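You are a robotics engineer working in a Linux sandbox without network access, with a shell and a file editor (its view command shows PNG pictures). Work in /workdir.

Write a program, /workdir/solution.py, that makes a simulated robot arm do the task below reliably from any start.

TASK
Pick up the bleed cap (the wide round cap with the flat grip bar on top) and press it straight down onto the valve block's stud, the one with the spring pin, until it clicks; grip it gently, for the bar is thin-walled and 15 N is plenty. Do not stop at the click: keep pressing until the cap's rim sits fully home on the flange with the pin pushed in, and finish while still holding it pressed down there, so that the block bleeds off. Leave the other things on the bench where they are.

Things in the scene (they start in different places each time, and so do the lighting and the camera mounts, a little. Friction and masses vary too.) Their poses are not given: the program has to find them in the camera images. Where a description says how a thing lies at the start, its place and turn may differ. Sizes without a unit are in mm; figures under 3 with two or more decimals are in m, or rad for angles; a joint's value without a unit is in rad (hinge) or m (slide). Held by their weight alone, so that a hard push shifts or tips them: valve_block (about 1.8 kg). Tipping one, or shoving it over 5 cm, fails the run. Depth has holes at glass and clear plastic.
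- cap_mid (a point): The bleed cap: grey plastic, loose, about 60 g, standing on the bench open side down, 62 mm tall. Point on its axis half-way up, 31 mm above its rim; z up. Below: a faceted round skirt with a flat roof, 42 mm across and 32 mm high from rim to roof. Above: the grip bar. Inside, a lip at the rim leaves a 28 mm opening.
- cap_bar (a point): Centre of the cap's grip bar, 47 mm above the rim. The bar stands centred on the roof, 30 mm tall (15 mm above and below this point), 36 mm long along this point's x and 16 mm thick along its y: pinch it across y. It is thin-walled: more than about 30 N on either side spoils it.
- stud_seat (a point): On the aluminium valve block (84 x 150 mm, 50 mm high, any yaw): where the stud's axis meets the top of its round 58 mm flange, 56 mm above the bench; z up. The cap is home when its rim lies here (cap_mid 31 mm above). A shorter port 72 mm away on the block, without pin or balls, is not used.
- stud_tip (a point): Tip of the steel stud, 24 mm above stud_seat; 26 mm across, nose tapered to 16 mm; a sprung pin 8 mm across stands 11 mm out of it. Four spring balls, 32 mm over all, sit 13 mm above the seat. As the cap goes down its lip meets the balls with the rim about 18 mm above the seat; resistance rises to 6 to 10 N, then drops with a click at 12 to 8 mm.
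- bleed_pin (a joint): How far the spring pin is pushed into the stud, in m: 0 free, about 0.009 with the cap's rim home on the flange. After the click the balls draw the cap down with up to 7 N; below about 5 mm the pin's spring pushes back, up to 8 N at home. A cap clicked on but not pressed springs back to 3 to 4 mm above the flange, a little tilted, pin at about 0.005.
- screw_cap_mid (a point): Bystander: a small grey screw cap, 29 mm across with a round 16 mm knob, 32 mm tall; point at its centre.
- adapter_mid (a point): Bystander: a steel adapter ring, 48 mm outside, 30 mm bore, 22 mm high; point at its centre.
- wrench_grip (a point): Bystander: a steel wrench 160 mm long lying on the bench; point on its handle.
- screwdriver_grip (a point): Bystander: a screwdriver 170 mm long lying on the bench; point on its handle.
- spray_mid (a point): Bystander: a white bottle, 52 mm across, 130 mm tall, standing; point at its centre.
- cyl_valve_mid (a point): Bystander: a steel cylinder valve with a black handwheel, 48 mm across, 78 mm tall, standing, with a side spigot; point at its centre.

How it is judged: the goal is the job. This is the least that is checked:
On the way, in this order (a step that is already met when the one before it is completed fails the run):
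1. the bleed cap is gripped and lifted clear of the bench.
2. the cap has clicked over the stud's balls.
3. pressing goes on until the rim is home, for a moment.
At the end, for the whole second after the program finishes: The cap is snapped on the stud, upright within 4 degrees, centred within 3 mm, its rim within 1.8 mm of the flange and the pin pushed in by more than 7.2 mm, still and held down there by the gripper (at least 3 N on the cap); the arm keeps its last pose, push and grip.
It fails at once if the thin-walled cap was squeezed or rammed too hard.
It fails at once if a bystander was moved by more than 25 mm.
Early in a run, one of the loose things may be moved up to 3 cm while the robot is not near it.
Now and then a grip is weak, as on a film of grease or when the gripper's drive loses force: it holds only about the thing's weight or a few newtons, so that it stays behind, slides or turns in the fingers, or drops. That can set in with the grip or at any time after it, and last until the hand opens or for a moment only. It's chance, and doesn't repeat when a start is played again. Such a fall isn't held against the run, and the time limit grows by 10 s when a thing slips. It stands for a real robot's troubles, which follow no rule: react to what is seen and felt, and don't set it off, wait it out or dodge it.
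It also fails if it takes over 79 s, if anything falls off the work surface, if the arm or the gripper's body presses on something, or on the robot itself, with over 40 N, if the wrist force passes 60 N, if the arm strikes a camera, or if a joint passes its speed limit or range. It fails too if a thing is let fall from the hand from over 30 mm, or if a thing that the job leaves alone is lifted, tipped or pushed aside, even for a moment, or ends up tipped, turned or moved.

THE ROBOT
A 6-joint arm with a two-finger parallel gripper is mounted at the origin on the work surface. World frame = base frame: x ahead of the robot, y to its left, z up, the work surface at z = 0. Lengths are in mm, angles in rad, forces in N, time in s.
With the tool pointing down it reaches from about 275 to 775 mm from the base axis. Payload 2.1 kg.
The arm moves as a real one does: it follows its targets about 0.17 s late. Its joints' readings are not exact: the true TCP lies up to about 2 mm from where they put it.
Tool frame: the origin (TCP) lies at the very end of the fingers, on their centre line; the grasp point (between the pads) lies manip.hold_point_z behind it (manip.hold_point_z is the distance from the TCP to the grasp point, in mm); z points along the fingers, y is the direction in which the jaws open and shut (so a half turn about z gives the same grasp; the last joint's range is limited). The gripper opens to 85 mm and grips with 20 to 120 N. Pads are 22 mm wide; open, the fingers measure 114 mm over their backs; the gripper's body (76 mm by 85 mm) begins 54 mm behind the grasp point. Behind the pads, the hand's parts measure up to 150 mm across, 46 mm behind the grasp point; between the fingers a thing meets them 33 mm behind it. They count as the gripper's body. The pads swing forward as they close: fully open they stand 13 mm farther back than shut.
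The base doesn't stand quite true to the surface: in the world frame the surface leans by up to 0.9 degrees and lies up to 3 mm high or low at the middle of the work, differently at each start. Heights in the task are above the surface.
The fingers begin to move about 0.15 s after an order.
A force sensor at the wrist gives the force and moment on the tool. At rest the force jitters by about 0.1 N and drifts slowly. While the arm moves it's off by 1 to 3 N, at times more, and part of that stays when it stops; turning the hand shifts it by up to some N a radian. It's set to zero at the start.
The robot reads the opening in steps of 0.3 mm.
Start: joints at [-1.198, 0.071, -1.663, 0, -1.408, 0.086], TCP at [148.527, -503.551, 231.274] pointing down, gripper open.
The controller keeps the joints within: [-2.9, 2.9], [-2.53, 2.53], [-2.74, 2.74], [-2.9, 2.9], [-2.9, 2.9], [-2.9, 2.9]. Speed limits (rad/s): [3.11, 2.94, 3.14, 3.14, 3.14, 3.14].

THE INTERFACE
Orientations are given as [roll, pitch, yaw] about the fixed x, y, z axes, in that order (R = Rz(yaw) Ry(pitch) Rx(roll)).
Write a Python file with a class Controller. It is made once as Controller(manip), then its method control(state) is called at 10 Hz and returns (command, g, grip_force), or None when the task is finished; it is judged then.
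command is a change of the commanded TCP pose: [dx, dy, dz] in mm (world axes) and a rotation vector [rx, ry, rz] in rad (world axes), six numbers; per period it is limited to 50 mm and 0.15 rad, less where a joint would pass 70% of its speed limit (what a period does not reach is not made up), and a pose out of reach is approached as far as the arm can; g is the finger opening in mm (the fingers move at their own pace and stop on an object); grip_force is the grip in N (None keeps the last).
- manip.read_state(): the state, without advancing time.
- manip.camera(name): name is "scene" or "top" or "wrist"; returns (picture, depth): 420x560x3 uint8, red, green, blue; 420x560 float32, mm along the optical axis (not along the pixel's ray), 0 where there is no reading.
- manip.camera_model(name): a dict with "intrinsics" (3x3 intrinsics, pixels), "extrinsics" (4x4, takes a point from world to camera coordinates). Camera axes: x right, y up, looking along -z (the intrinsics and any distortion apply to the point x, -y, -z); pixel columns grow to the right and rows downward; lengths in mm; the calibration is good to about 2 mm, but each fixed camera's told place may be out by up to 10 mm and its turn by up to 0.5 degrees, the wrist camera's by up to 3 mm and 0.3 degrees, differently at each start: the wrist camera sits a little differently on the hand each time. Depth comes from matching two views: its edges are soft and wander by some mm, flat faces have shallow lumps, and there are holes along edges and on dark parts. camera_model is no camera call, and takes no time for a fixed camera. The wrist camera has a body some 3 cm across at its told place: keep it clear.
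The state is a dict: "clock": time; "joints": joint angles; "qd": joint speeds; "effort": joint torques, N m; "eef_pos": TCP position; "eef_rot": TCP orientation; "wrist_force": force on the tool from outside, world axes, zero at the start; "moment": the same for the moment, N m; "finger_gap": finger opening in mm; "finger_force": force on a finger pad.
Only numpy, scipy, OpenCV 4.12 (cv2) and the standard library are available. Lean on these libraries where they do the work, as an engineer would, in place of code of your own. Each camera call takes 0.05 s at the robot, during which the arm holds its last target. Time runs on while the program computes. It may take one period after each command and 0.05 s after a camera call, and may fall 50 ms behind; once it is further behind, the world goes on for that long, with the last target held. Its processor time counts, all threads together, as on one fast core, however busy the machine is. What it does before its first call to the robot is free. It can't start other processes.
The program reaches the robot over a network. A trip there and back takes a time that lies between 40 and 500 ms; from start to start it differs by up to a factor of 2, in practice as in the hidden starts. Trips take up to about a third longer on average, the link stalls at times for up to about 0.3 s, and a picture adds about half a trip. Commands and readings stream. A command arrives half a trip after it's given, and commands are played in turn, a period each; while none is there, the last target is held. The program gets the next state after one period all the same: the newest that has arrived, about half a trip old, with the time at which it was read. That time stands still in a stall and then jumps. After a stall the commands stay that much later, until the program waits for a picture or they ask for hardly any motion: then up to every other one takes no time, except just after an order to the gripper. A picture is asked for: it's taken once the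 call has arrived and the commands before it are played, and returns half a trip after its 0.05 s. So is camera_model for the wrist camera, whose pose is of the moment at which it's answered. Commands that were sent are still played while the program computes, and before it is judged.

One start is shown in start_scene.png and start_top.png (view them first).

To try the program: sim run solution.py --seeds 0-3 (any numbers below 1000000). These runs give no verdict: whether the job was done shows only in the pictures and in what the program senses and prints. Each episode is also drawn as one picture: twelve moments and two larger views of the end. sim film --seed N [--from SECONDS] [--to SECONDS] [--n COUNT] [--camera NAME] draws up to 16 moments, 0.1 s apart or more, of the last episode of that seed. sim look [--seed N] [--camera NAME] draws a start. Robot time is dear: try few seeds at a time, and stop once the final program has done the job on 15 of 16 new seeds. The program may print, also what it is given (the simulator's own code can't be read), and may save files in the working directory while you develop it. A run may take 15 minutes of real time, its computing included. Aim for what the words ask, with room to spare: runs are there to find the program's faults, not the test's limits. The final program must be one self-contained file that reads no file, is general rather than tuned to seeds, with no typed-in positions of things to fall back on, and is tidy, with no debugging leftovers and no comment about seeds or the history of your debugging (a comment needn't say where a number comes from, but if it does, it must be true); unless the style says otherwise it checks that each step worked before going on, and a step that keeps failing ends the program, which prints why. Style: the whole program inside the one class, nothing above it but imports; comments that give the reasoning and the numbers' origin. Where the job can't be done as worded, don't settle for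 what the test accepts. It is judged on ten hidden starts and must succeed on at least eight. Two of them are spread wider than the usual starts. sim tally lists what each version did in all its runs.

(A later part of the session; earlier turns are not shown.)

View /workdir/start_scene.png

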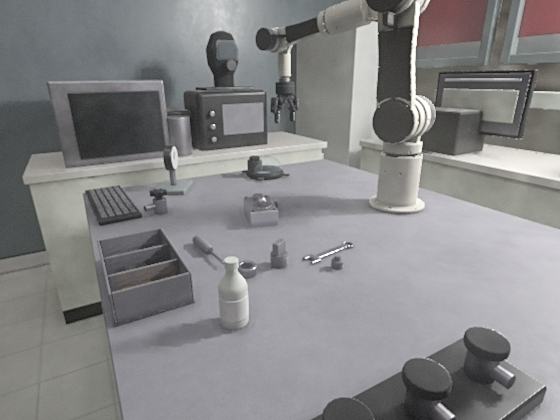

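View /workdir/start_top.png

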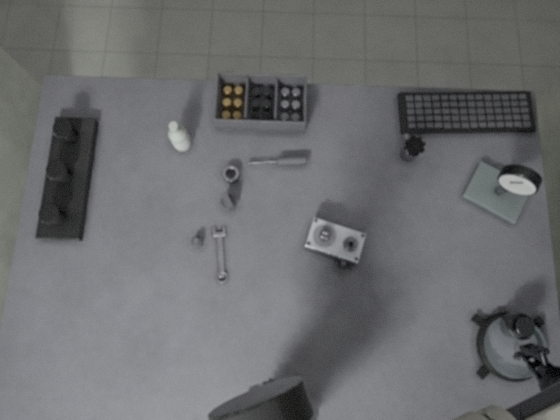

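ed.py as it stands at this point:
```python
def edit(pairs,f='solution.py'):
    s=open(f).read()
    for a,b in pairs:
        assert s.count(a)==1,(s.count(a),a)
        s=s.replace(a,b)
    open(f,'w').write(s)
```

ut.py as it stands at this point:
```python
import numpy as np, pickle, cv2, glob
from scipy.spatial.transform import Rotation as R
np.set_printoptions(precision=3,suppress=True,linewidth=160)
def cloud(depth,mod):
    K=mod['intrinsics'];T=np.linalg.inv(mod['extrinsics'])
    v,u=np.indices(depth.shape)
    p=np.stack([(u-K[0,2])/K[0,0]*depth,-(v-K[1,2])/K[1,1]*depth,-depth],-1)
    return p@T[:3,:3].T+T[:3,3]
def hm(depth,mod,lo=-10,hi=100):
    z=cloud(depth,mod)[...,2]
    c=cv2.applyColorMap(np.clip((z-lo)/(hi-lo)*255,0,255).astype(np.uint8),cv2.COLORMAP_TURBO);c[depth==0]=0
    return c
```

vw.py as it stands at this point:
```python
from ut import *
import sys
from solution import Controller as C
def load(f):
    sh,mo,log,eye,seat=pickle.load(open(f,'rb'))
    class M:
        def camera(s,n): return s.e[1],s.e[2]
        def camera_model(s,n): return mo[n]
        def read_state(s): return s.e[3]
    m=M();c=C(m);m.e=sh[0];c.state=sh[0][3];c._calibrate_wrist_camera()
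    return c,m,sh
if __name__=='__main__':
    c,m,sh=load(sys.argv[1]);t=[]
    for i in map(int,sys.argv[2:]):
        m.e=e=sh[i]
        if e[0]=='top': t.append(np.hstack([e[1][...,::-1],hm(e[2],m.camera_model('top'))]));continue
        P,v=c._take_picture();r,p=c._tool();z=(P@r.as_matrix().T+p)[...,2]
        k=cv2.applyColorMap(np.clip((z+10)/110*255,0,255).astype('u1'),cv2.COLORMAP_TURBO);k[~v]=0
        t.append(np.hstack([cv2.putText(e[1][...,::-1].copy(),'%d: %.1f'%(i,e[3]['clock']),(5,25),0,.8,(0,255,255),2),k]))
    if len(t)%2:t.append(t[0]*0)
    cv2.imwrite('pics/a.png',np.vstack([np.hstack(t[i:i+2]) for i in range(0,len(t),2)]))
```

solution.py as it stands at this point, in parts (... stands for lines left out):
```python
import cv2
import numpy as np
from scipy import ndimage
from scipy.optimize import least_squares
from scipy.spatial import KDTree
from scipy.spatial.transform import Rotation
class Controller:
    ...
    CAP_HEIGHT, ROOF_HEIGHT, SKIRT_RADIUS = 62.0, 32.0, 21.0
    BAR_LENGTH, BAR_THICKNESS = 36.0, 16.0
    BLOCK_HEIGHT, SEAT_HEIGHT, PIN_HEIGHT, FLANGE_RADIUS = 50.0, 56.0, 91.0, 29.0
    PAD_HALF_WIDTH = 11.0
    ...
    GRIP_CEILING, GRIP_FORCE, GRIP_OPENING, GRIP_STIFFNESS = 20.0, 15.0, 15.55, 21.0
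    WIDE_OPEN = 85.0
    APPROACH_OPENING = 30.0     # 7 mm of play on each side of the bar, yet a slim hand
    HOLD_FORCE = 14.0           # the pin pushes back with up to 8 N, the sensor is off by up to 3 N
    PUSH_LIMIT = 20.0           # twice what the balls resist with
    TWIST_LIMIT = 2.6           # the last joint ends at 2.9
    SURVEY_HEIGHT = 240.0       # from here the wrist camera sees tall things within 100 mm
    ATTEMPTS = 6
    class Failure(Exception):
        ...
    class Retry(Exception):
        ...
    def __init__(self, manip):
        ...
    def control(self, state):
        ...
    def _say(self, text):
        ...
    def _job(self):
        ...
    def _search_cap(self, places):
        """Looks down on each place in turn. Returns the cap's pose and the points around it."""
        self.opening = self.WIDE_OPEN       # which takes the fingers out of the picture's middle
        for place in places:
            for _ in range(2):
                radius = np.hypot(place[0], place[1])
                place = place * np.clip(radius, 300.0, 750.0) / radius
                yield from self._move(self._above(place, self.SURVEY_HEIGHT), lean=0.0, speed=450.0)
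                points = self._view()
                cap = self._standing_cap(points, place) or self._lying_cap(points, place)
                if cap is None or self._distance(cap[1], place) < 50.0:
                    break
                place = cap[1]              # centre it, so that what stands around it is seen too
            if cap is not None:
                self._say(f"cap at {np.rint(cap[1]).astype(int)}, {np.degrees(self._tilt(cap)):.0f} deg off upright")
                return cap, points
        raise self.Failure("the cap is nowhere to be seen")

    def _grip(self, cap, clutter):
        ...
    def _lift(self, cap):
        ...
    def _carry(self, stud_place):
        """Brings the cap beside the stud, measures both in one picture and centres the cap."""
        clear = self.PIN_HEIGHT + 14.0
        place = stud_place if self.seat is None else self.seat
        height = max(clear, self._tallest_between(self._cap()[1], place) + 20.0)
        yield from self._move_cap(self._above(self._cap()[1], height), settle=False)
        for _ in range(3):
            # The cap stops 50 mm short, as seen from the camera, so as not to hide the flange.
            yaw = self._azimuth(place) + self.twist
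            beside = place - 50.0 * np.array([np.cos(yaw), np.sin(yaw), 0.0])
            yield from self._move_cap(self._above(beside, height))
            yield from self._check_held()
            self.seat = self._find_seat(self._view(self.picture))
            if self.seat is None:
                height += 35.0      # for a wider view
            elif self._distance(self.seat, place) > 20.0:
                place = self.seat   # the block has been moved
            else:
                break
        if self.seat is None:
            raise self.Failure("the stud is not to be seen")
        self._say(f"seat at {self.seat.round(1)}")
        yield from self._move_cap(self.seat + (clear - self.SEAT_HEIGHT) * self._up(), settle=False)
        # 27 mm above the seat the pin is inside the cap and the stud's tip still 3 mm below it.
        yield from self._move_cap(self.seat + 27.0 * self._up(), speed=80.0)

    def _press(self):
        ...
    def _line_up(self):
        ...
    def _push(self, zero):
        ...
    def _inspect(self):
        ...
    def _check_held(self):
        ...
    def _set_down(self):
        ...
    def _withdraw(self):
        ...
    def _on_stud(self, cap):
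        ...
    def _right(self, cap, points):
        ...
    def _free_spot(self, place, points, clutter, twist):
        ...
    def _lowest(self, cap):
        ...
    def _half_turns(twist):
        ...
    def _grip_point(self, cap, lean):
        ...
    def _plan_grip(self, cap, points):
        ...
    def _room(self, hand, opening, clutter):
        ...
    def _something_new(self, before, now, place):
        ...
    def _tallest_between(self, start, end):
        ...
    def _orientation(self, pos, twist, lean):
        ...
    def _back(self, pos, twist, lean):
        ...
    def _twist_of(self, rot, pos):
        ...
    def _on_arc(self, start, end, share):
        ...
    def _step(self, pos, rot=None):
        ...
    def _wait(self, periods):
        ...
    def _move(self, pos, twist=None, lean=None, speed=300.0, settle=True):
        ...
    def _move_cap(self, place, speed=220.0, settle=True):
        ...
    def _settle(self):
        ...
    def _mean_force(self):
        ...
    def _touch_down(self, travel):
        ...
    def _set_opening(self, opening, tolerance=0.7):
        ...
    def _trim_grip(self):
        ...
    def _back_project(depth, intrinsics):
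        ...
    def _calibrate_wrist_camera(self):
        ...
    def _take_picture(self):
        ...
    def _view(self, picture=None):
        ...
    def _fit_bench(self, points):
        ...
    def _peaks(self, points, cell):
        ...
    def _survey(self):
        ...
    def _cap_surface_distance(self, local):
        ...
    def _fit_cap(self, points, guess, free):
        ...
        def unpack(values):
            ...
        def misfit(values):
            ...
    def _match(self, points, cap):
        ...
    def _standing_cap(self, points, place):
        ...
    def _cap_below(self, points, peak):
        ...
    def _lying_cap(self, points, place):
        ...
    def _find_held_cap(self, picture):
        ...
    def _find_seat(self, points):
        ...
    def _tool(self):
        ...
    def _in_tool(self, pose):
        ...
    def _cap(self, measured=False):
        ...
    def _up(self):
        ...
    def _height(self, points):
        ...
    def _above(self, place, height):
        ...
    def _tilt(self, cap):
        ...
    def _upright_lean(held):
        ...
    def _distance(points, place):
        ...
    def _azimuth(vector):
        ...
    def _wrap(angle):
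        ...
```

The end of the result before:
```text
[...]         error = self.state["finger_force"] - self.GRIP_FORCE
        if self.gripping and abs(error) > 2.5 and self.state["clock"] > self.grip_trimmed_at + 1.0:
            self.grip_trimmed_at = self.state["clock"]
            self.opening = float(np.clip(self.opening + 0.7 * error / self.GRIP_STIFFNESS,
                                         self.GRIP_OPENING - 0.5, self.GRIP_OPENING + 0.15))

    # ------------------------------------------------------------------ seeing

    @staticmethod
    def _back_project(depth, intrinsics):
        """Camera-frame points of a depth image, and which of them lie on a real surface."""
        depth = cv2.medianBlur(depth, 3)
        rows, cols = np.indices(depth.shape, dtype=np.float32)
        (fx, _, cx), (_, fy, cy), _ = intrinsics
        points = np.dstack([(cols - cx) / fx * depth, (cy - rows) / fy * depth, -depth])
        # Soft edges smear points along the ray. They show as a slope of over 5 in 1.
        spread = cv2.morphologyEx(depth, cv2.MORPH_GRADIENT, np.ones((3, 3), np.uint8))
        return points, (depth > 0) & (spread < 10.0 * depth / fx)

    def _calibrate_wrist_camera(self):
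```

```bash
cd /workdir; python3 - <<'E'
from ed import edit
edit([
("""        height = max(clear, self._tallest_between(self._cap()[1], place) + 20.0)
""","""        # The margin is the bar's height: so far may the cap slide down unnoticed on the way.
        height = max(self.PIN_HEIGHT, self._tallest_between(self._cap()[1], place)) + 30.0
"""),
("""                self._say(f"cap at {np.rint(cap[1]).astype(int)}, {np.degrees(self._tilt(cap)):.0f} deg off upright")
""","""                self._say(f"cap at {np.rint(cap[1]).astype(int)}, "
                          f"{np.degrees(self._tilt(cap)):.0f} deg off upright")
"""),
("        clear = self.PIN_HEIGHT + 14.0\n",""),
("""        yield from self._move_cap(self.seat + (clear - self.SEAT_HEIGHT) * self._up(), settle=False)
""","""        over_pin = self.PIN_HEIGHT - self.SEAT_HEIGHT + 14.0
        yield from self._move_cap(self.seat + over_pin * self._up(), settle=False)
"""),
])
E
sim run solution.py --seeds 5000-5007
```

```text
seed 5000: ran (31.26 s)
  peaks (forces smoothed over 0.04 s; joint_speed as a share of its limit): {'wrist_N': 18.86, 'joint_speed': 0.39}
  printed:
      3.5 s  cap at [435 -29  -3], 0 deg off upright
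      6.2 s  trying again: the cap is not where it was
      8.1 s  cap at [444 -42  -3], 0 deg off upright
     13.5 s  bar gripped
     17.5 s  seat at [ 566.9 -120.8   53.4]
     29.9 s  rim -0.2 mm above the flange, 0.2 mm off centre, 0.0 deg off upright, pressed with 13.9 N
     29.9 s  the cap is home and held down
seed 5001: ran (28.52 s)
  peaks (forces smoothed over 0.04 s; joint_speed as a share of its limit): {'wrist_N': 15.08, 'joint_speed': 0.33}
  printed:
      4.4 s  cap at [601 115  -2], 0 deg off upright
     10.3 s  bar gripped
     14.4 s  seat at [ 628.6 -109.4   51.7]
     27.2 s  rim 0.0 mm above the flange, 0.3 mm off centre, 0.1 deg off upright, pressed with 14.6 N
     27.2 s  the cap is home and held down
seed 5002: ran (27.37 s)
  peaks (forces smoothed over 0.04 s; joint_speed as a share of its limit): {'wrist_N': 17.15, 'joint_speed': 0.37}
  printed:
      3.5 s  cap at [443  -2  -2], 0 deg off upright
      9.9 s  bar gripped
     13.7 s  seat at [ 569.1 -123.7   52.9]
     26.0 s  rim -0.0 mm above the flange, 0.6 mm off centre, 0.1 deg off upright, pressed with 14.5 N
     26.0 s  the cap is home and held down
seed 5003: ran (32.09 s)
  peaks (forces smoothed over 0.04 s; joint_speed as a share of its limit): {'wrist_N': 15.84, 'joint_speed': 0.41}
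  printed:
      4.2 s  cap at [395 115   0], 0 deg off upright
     12.2 s  bar gripped
     17.7 s  seat at [ 601.2 -198.7   55. ]
     30.7 s  rim -0.2 mm above the flange, 0.2 mm off centre, 0.1 deg off upright, pressed with 15.1 N
     30.7 s  the cap is home and held down
seed 5004: ran (27.87 s)
  peaks (forces smoothed over 0.04 s; joint_speed as a share of its limit): {'wrist_N': 13.15, 'joint_speed': 0.37}
  printed:
      4.3 s  cap at [672  52   0], 0 deg off upright
     11.1 s  bar gripped
     15.2 s  seat at [ 528.3 -163.7   54.2]
     26.5 s  rim -0.1 mm above the flange, 0.3 mm off centre, 0.2 deg off upright, pressed with 13.4 N
     26.5 s  the cap is home and held down
seed 5005: ran (34.04 s)
  peaks (forces smoothed over 0.04 s; joint_speed as a share of its limit): {'wrist_N': 15.01, 'joint_speed': 0.4}
  printed:
      4.1 s  cap at [560 129   0], 0 deg off upright
      6.9 s  trying again: the cap is not where it was
      8.8 s  cap at [544 151   0], 0 deg off upright
     15.5 s  bar gripped
     20.0 s  seat at [ 505.3 -173.    57.6]
     32.7 s  rim -0.1 mm above the flange, 0.0 mm off centre, 0.1 deg off upright, pressed with 14.8 N
     32.7 s  the cap is home and held down
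seed 5006: ran (31.12 s)
  peaks (forces smoothed over 0.04 s; joint_speed as a share of its limit): {'wrist_N': 14.82, 'joint_speed': 0.4}
  printed:
      4.2 s  cap at [660  89  -1], 0 deg off upright
     11.4 s  bar gripped
     17.0 s  seat at [ 478.3 -236.3   52.4]
     29.8 s  rim -0.0 mm above the flange, 0.5 mm off centre, 0.1 deg off upright, pressed with 15.1 N
     29.8 s  the cap is home and held down
seed 5007: ran (30.52 s)
  peaks (forces smoothed over 0.04 s; joint_speed as a share of its limit): {'wrist_N': 14.39, 'joint_speed': 0.35}
  printed:
      4.4 s  cap at [417 308  -2], 0 deg off upright
     10.4 s  bar gripped
     16.6 s  seat at [ 495.8 -125.7   56.9]
     29.2 s  rim -0.1 mm above the flange, 0.1 mm off centre, 0.0 deg off upright, pressed with 14.8 N
     29.2 s  the cap is home and held down
seed 5000 drawn, picture: /workdir/pics/film_45_5000.png
seed 5001 drawn, picture: /workdir/pics/film_45_5001.png
seed 5002 drawn, picture: /workdir/pics/film_45_5002.png
seed 5003 drawn, picture: /workdir/pics/film_45_5003.png
seed 5004 drawn, picture: /workdir/pics/film_45_5004.png
seed 5005 drawn, picture: /workdir/pics/film_45_5005.png
seed 5006 drawn, picture: /workdir/pics/film_45_5006.png
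seed 5007 drawn, picture: /workdir/pics/film_45_5007.png
8 run
```

```bash
cd /workdir; sim run solution.py --seeds 5008-5015 | grep -v drawn; python3 -c "
from ut import *
fs=sorted(glob.glob('pics/film_*_50??.png'),key=lambda f:f[-8:])
t=[cv2.putText(cv2.resize(cv2.imread(f)[675:,:600],(400,300)),f[-8:-4],(320,20),0,.7,(0,255,255),2) for f in fs]
cv2.imwrite('pics/a.png',np.vstack([np.hstack(t[i:i+4]) for i in range(0,16,4)]))"
```

View /workdir/pics/a.png

```text
seed 5008: ran (31.82 s)
  peaks (forces smoothed over 0.04 s; joint_speed as a share of its limit): {'wrist_N': 14.67, 'joint_speed': 0.37}
  printed:
      4.2 s  cap at [453 161  -3], 0 deg off upright
     11.0 s  bar gripped
     17.3 s  seat at [ 625.3 -274.5   54.5]
     30.4 s  rim -0.0 mm above the flange, 0.1 mm off centre, 0.1 deg off upright, pressed with 14.3 N
     30.4 s  the cap is home and held down
seed 5009: ran (31.22 s)
  peaks (forces smoothed over 0.04 s; joint_speed as a share of its limit): {'wrist_N': 14.16, 'joint_speed': 0.35}
  printed:
      4.6 s  cap at [420 301  -4], 0 deg off upright
     10.9 s  bar gripped
     16.9 s  seat at [591.4 -92.5  55.5]
     29.9 s  rim -0.2 mm above the flange, 0.2 mm off centre, 0.1 deg off upright, pressed with 14.7 N
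     29.9 s  the cap is home and held down
seed 5010: ran (29.39 s)
  peaks (forces smoothed over 0.04 s; joint_speed as a share of its limit): {'wrist_N': 15.1, 'joint_speed': 0.25}
  printed:
      3.8 s  cap at [576  10   2], 0 deg off upright
     11.1 s  bar gripped
     14.8 s  seat at [ 621.5 -121.3   58.7]
     28.0 s  rim 0.0 mm above the flange, 0.7 mm off centre, 0.0 deg off upright, pressed with 14.8 N
     28.0 s  the cap is home and held down
seed 5011: ran (34.31 s)
  peaks (forces smoothed over 0.04 s; joint_speed as a share of its limit): {'wrist_N': 14.13, 'joint_speed': 0.42}
  printed:
      5.1 s  cap at [568 279  -3], 0 deg off upright
     13.1 s  bar gripped
     19.5 s  seat at [ 652.8 -180.4   56.1]
     32.9 s  rim -0.2 mm above the flange, 0.5 mm off centre, 0.1 deg off upright, pressed with 13.9 N
     32.9 s  the cap is home and held down
seed 5012: ran (32.08 s)
  peaks (forces smoothed over 0.04 s; joint_speed as a share of its limit): {'wrist_N': 16.22, 'joint_speed': 0.41}
  printed:
      3.4 s  cap at [465 -20  -6], 0 deg off upright
      6.3 s  trying again: the cap is not where it was
      8.1 s  cap at [472   1  -6], 0 deg off upright
     13.6 s  bar gripped
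     17.4 s  seat at [ 531.6 -157.2   49.4]
     30.7 s  rim 0.2 mm above the flange, 0.9 mm off centre, 0.1 deg off upright, pressed with 15.6 N
     30.7 s  the cap is home and held down
seed 5013: ran (32.03 s)
  peaks (forces smoothed over 0.04 s; joint_speed as a share of its limit): {'wrist_N': 13.73, 'joint_speed': 0.37}
  printed:
      4.6 s  cap at [685 120   6], 0 deg off upright
     12.5 s  bar gripped
     17.5 s  seat at [562.7  -0.8  59.9]
     30.7 s  rim 0.0 mm above the flange, 0.2 mm off centre, 0.3 deg off upright, pressed with 14.1 N
     30.7 s  the cap is home and held down
seed 5014: ran (31.25 s)
  peaks (forces smoothed over 0.04 s; joint_speed as a share of its limit): {'wrist_N': 16.74, 'joint_speed': 0.41}
  printed:
      3.3 s  cap at [444 -19   1], 0 deg off upright
     11.3 s  bar gripped
     16.9 s  seat at [ 654.6 -204.8   54. ]
     29.9 s  rim -0.3 mm above the flange, 0.6 mm off centre, 0.2 deg off upright, pressed with 15.8 N
     29.9 s  the cap is home and held down
seed 5015: ran (32.04 s)
  peaks (forces smoothed over 0.04 s; joint_speed as a share of its limit): {'wrist_N': 15.38, 'joint_speed': 0.25}
  printed:
      4.0 s  cap at [596  46   2], 0 deg off upright
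     12.1 s  bar gripped
     17.0 s  seat at [ 468.4 -248.8   56. ]
     30.7 s  rim -0.1 mm above the flange, 0.5 mm off centre, 0.0 deg off upright, pressed with 15.5 N
     30.7 s  the cap is home and held down
8 run
```

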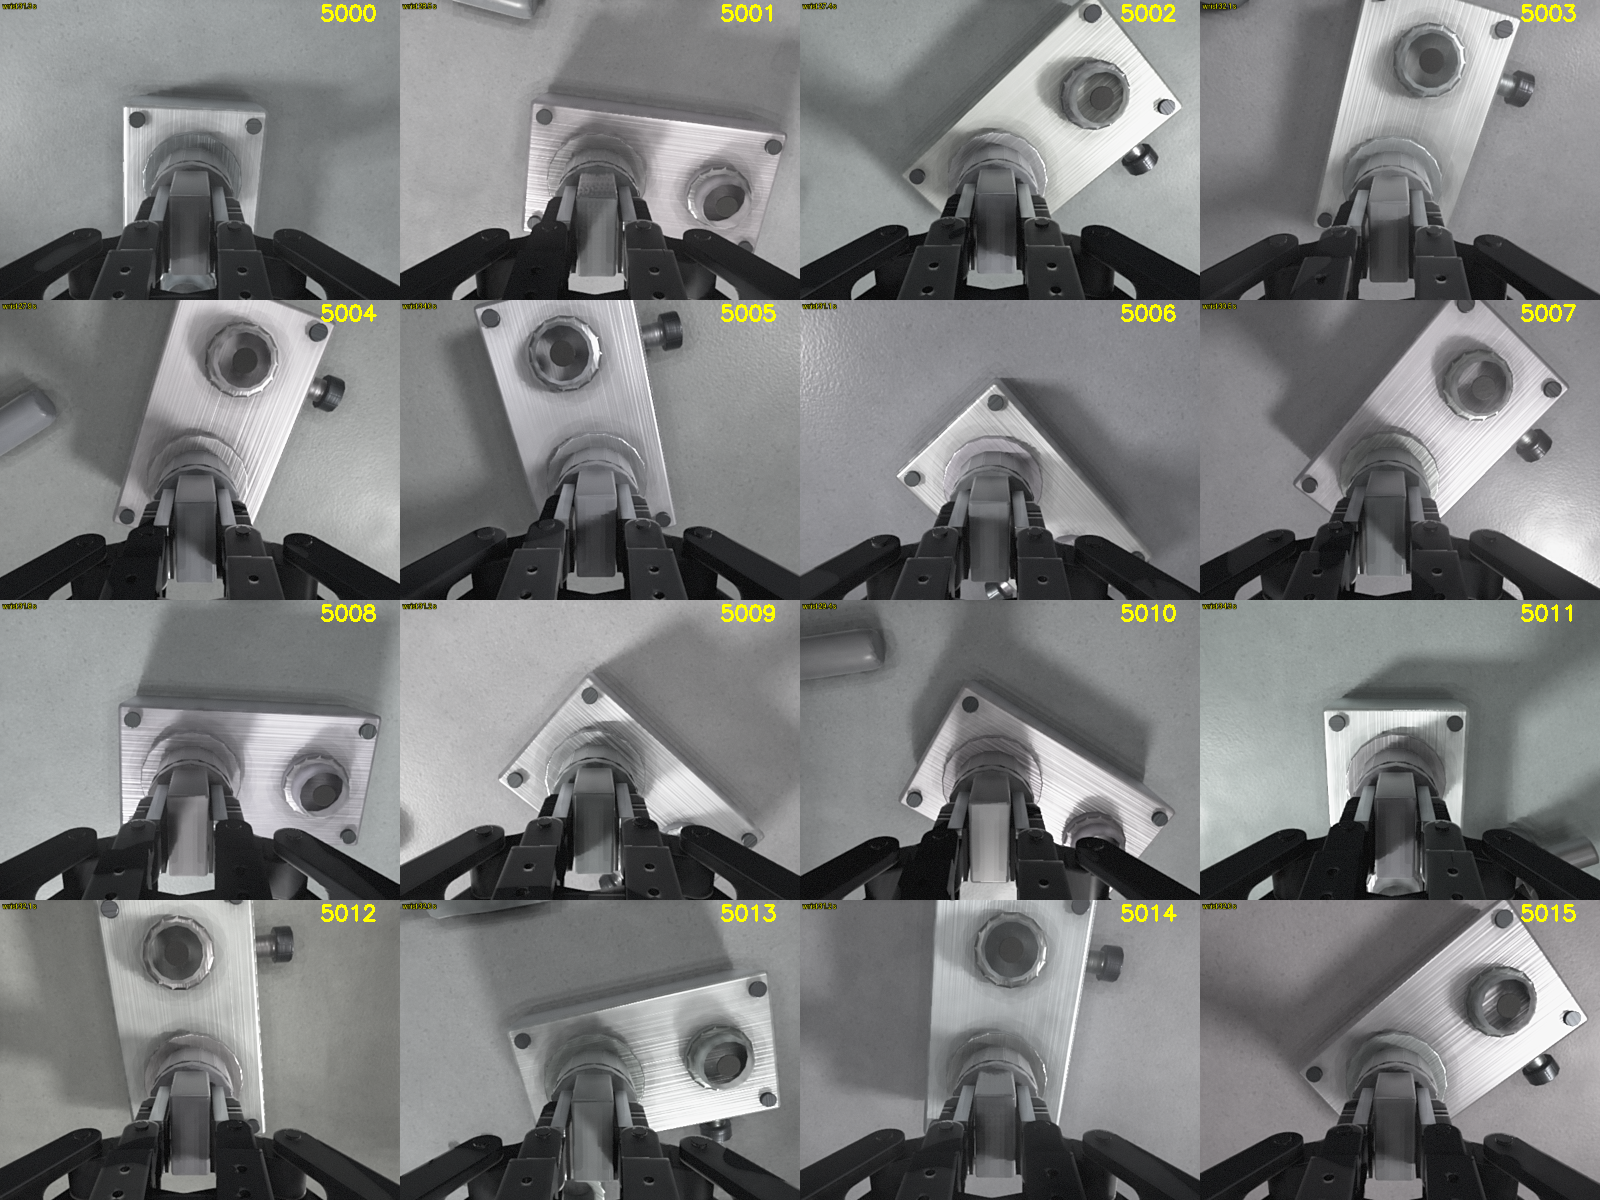

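```bash
cd /workdir; python3 -c "
from ut import *
fs=sorted(glob.glob('pics/film_*_50??.png'),key=lambda f:f[-8:]);t=[]
for f in fs:
    im=cv2.imread(f,0);a=im[:225,:300];b=im[450:675,900:1200]
    t.append(cv2.putText(cv2.resize(np.dstack([b,b,a])[70:200,30:230],(500,325),interpolation=cv2.INTER_CUBIC),f[-8:-4],(5,315),0,.7,(0,255,255),2))
cv2.imwrite('pics/a.png',np.vstack([np.hstack(t[i:i+4]) for i in range(0,16,4)]))"; sim tally | tail -30; grep -n -i "seed\|debug\|pickle\|open(" solution.py; wc -l solution.py
```

View /workdir/pics/a.png

```text
versions 1-5: 13 runs
version 6, dev.py: 8 runs, on seeds 35,100-106; peak wrist force 16 N, highest fall 0 mm, largest shift of a thing to be left alone 0 mm
version 7, dev.py: 1 runs, on seeds 35; peak wrist force 15 N, highest fall 0 mm, largest shift of a thing to be left alone 0 mm
version 8, inj.py: 2 runs, on seeds 101,106; peak wrist force 15 N, highest fall 76 mm, largest shift of a thing to be left alone 0 mm
version 9, inj.py: 4 runs, on seeds 2,102-103,105; peak wrist force 16 N, highest fall 110 mm, largest shift of a thing to be left alone 0 mm
version 10, inj.py: 1 runs, on seeds 100; peak wrist force 15 N, highest fall 0 mm, largest shift of a thing to be left alone 0 mm
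version 11, inj.py: 2 runs, on seeds 0,3; peak wrist force 14 N, highest fall 77 mm, largest shift of a thing to be left alone 0 mm
version 12, inj.py: 2 runs, on seeds 100,102; peak wrist force 23 N, highest fall 3 mm, largest shift of a thing to be left alone 0 mm
version 13, inj.py: 1 runs, on seeds 102; peak wrist force 14 N, highest fall 0 mm, largest shift of a thing to be left alone 0 mm
version 14, inj.py: 1 runs, on seeds 18; peak wrist force 2 N, highest fall 0 mm, largest shift of a thing to be left alone 0 mm
version 15, inj.py: 1 runs, on seeds 34; peak wrist force 15 N, highest fall 0 mm, largest shift of a thing to be left alone 0 mm
version 16, inj.py: 1 runs, on seeds 18; peak wrist force 14 N, highest fall 0 mm, largest shift of a thing to be left alone 0 mm
version 17, solution.py as it stands: 16 runs, on seeds 5000-5015; peak wrist force 19 N, highest fall 0 mm, largest shift of a thing to be left alone 0 mm
861 solution.py
```

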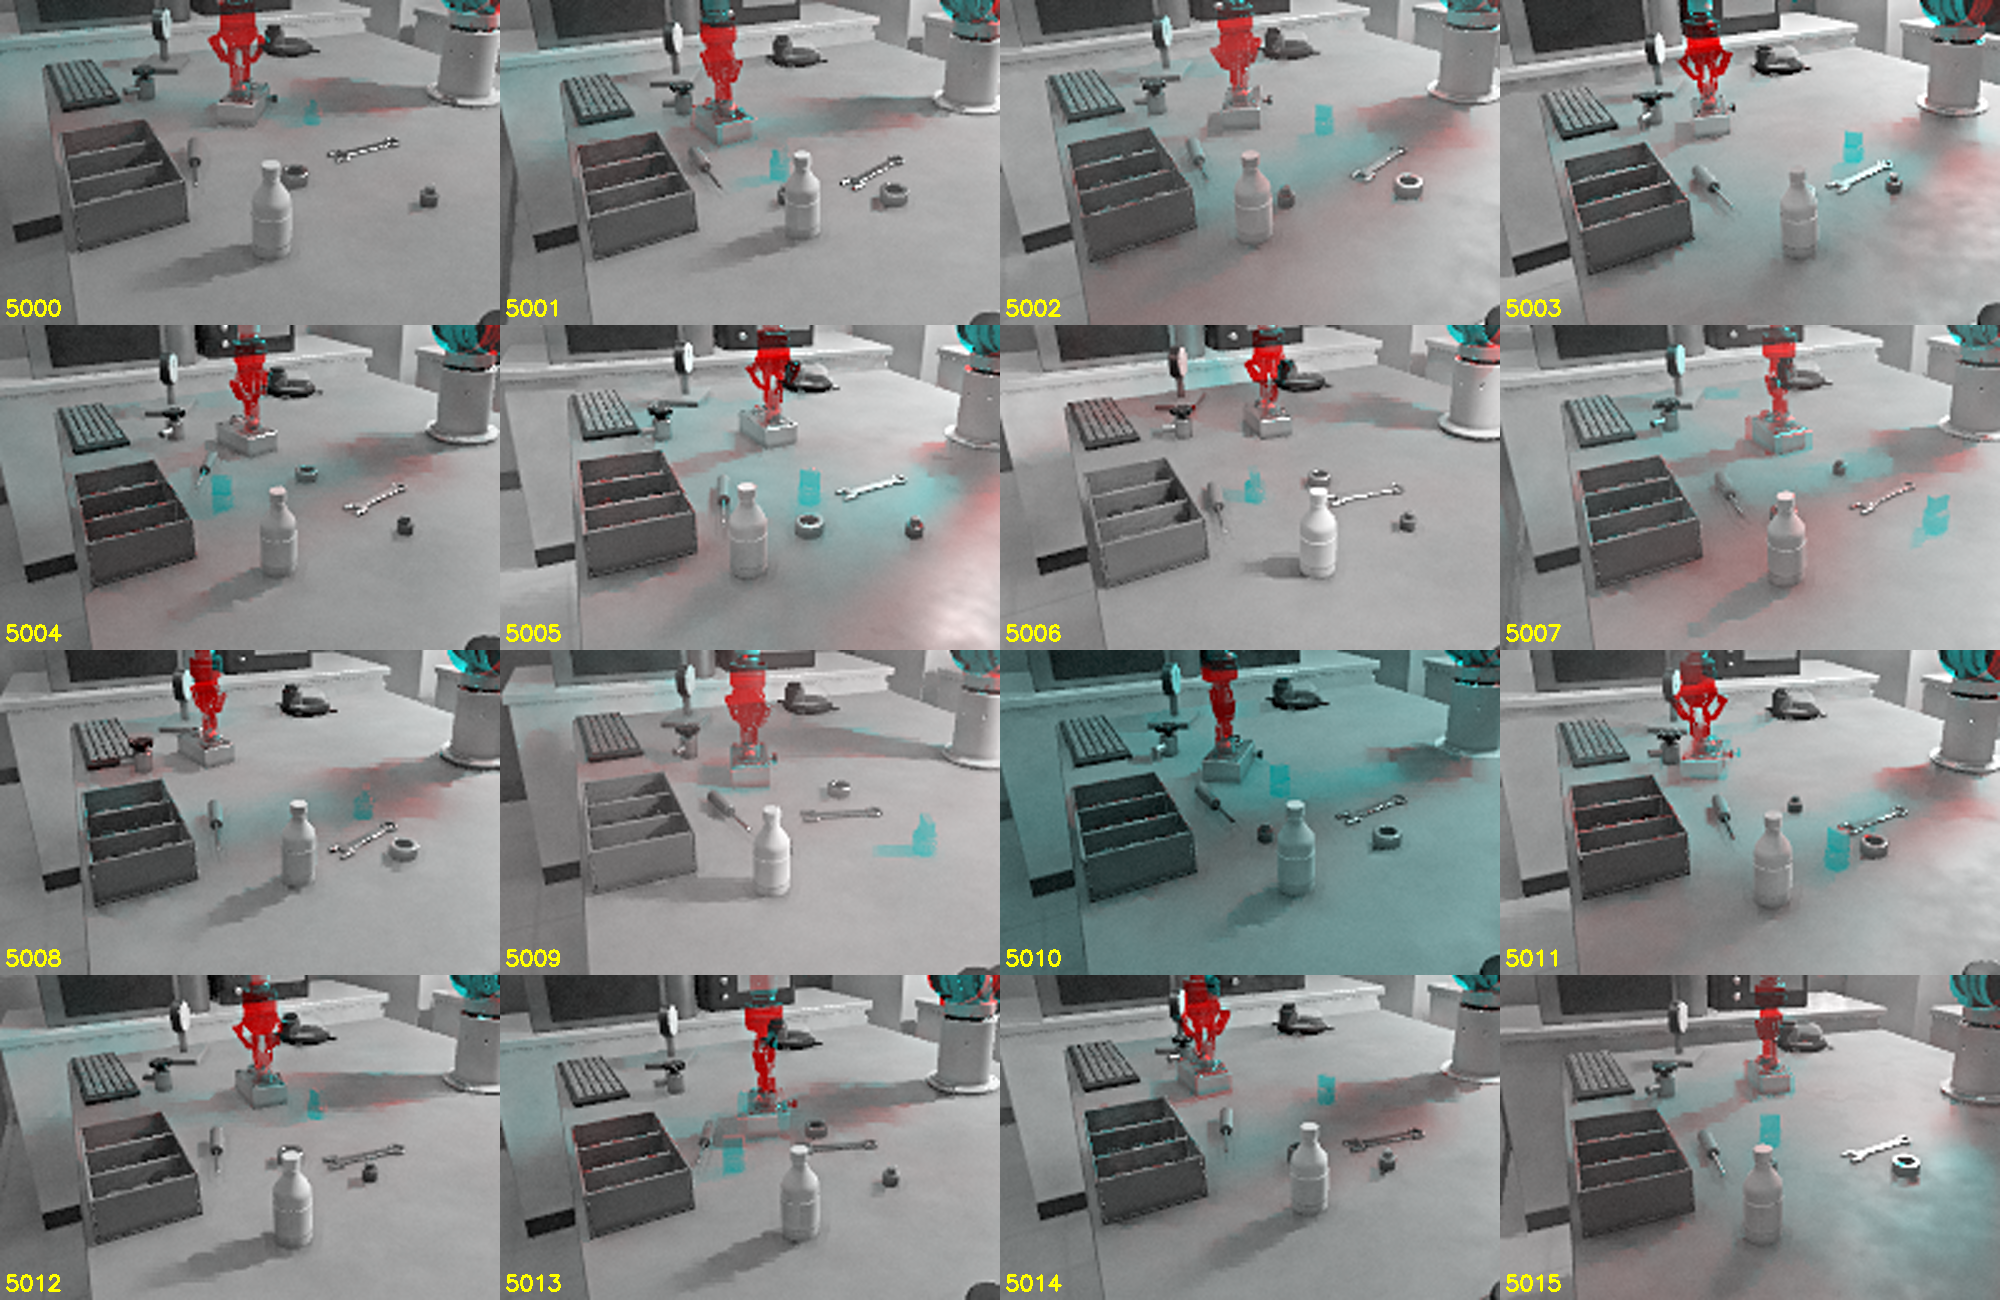

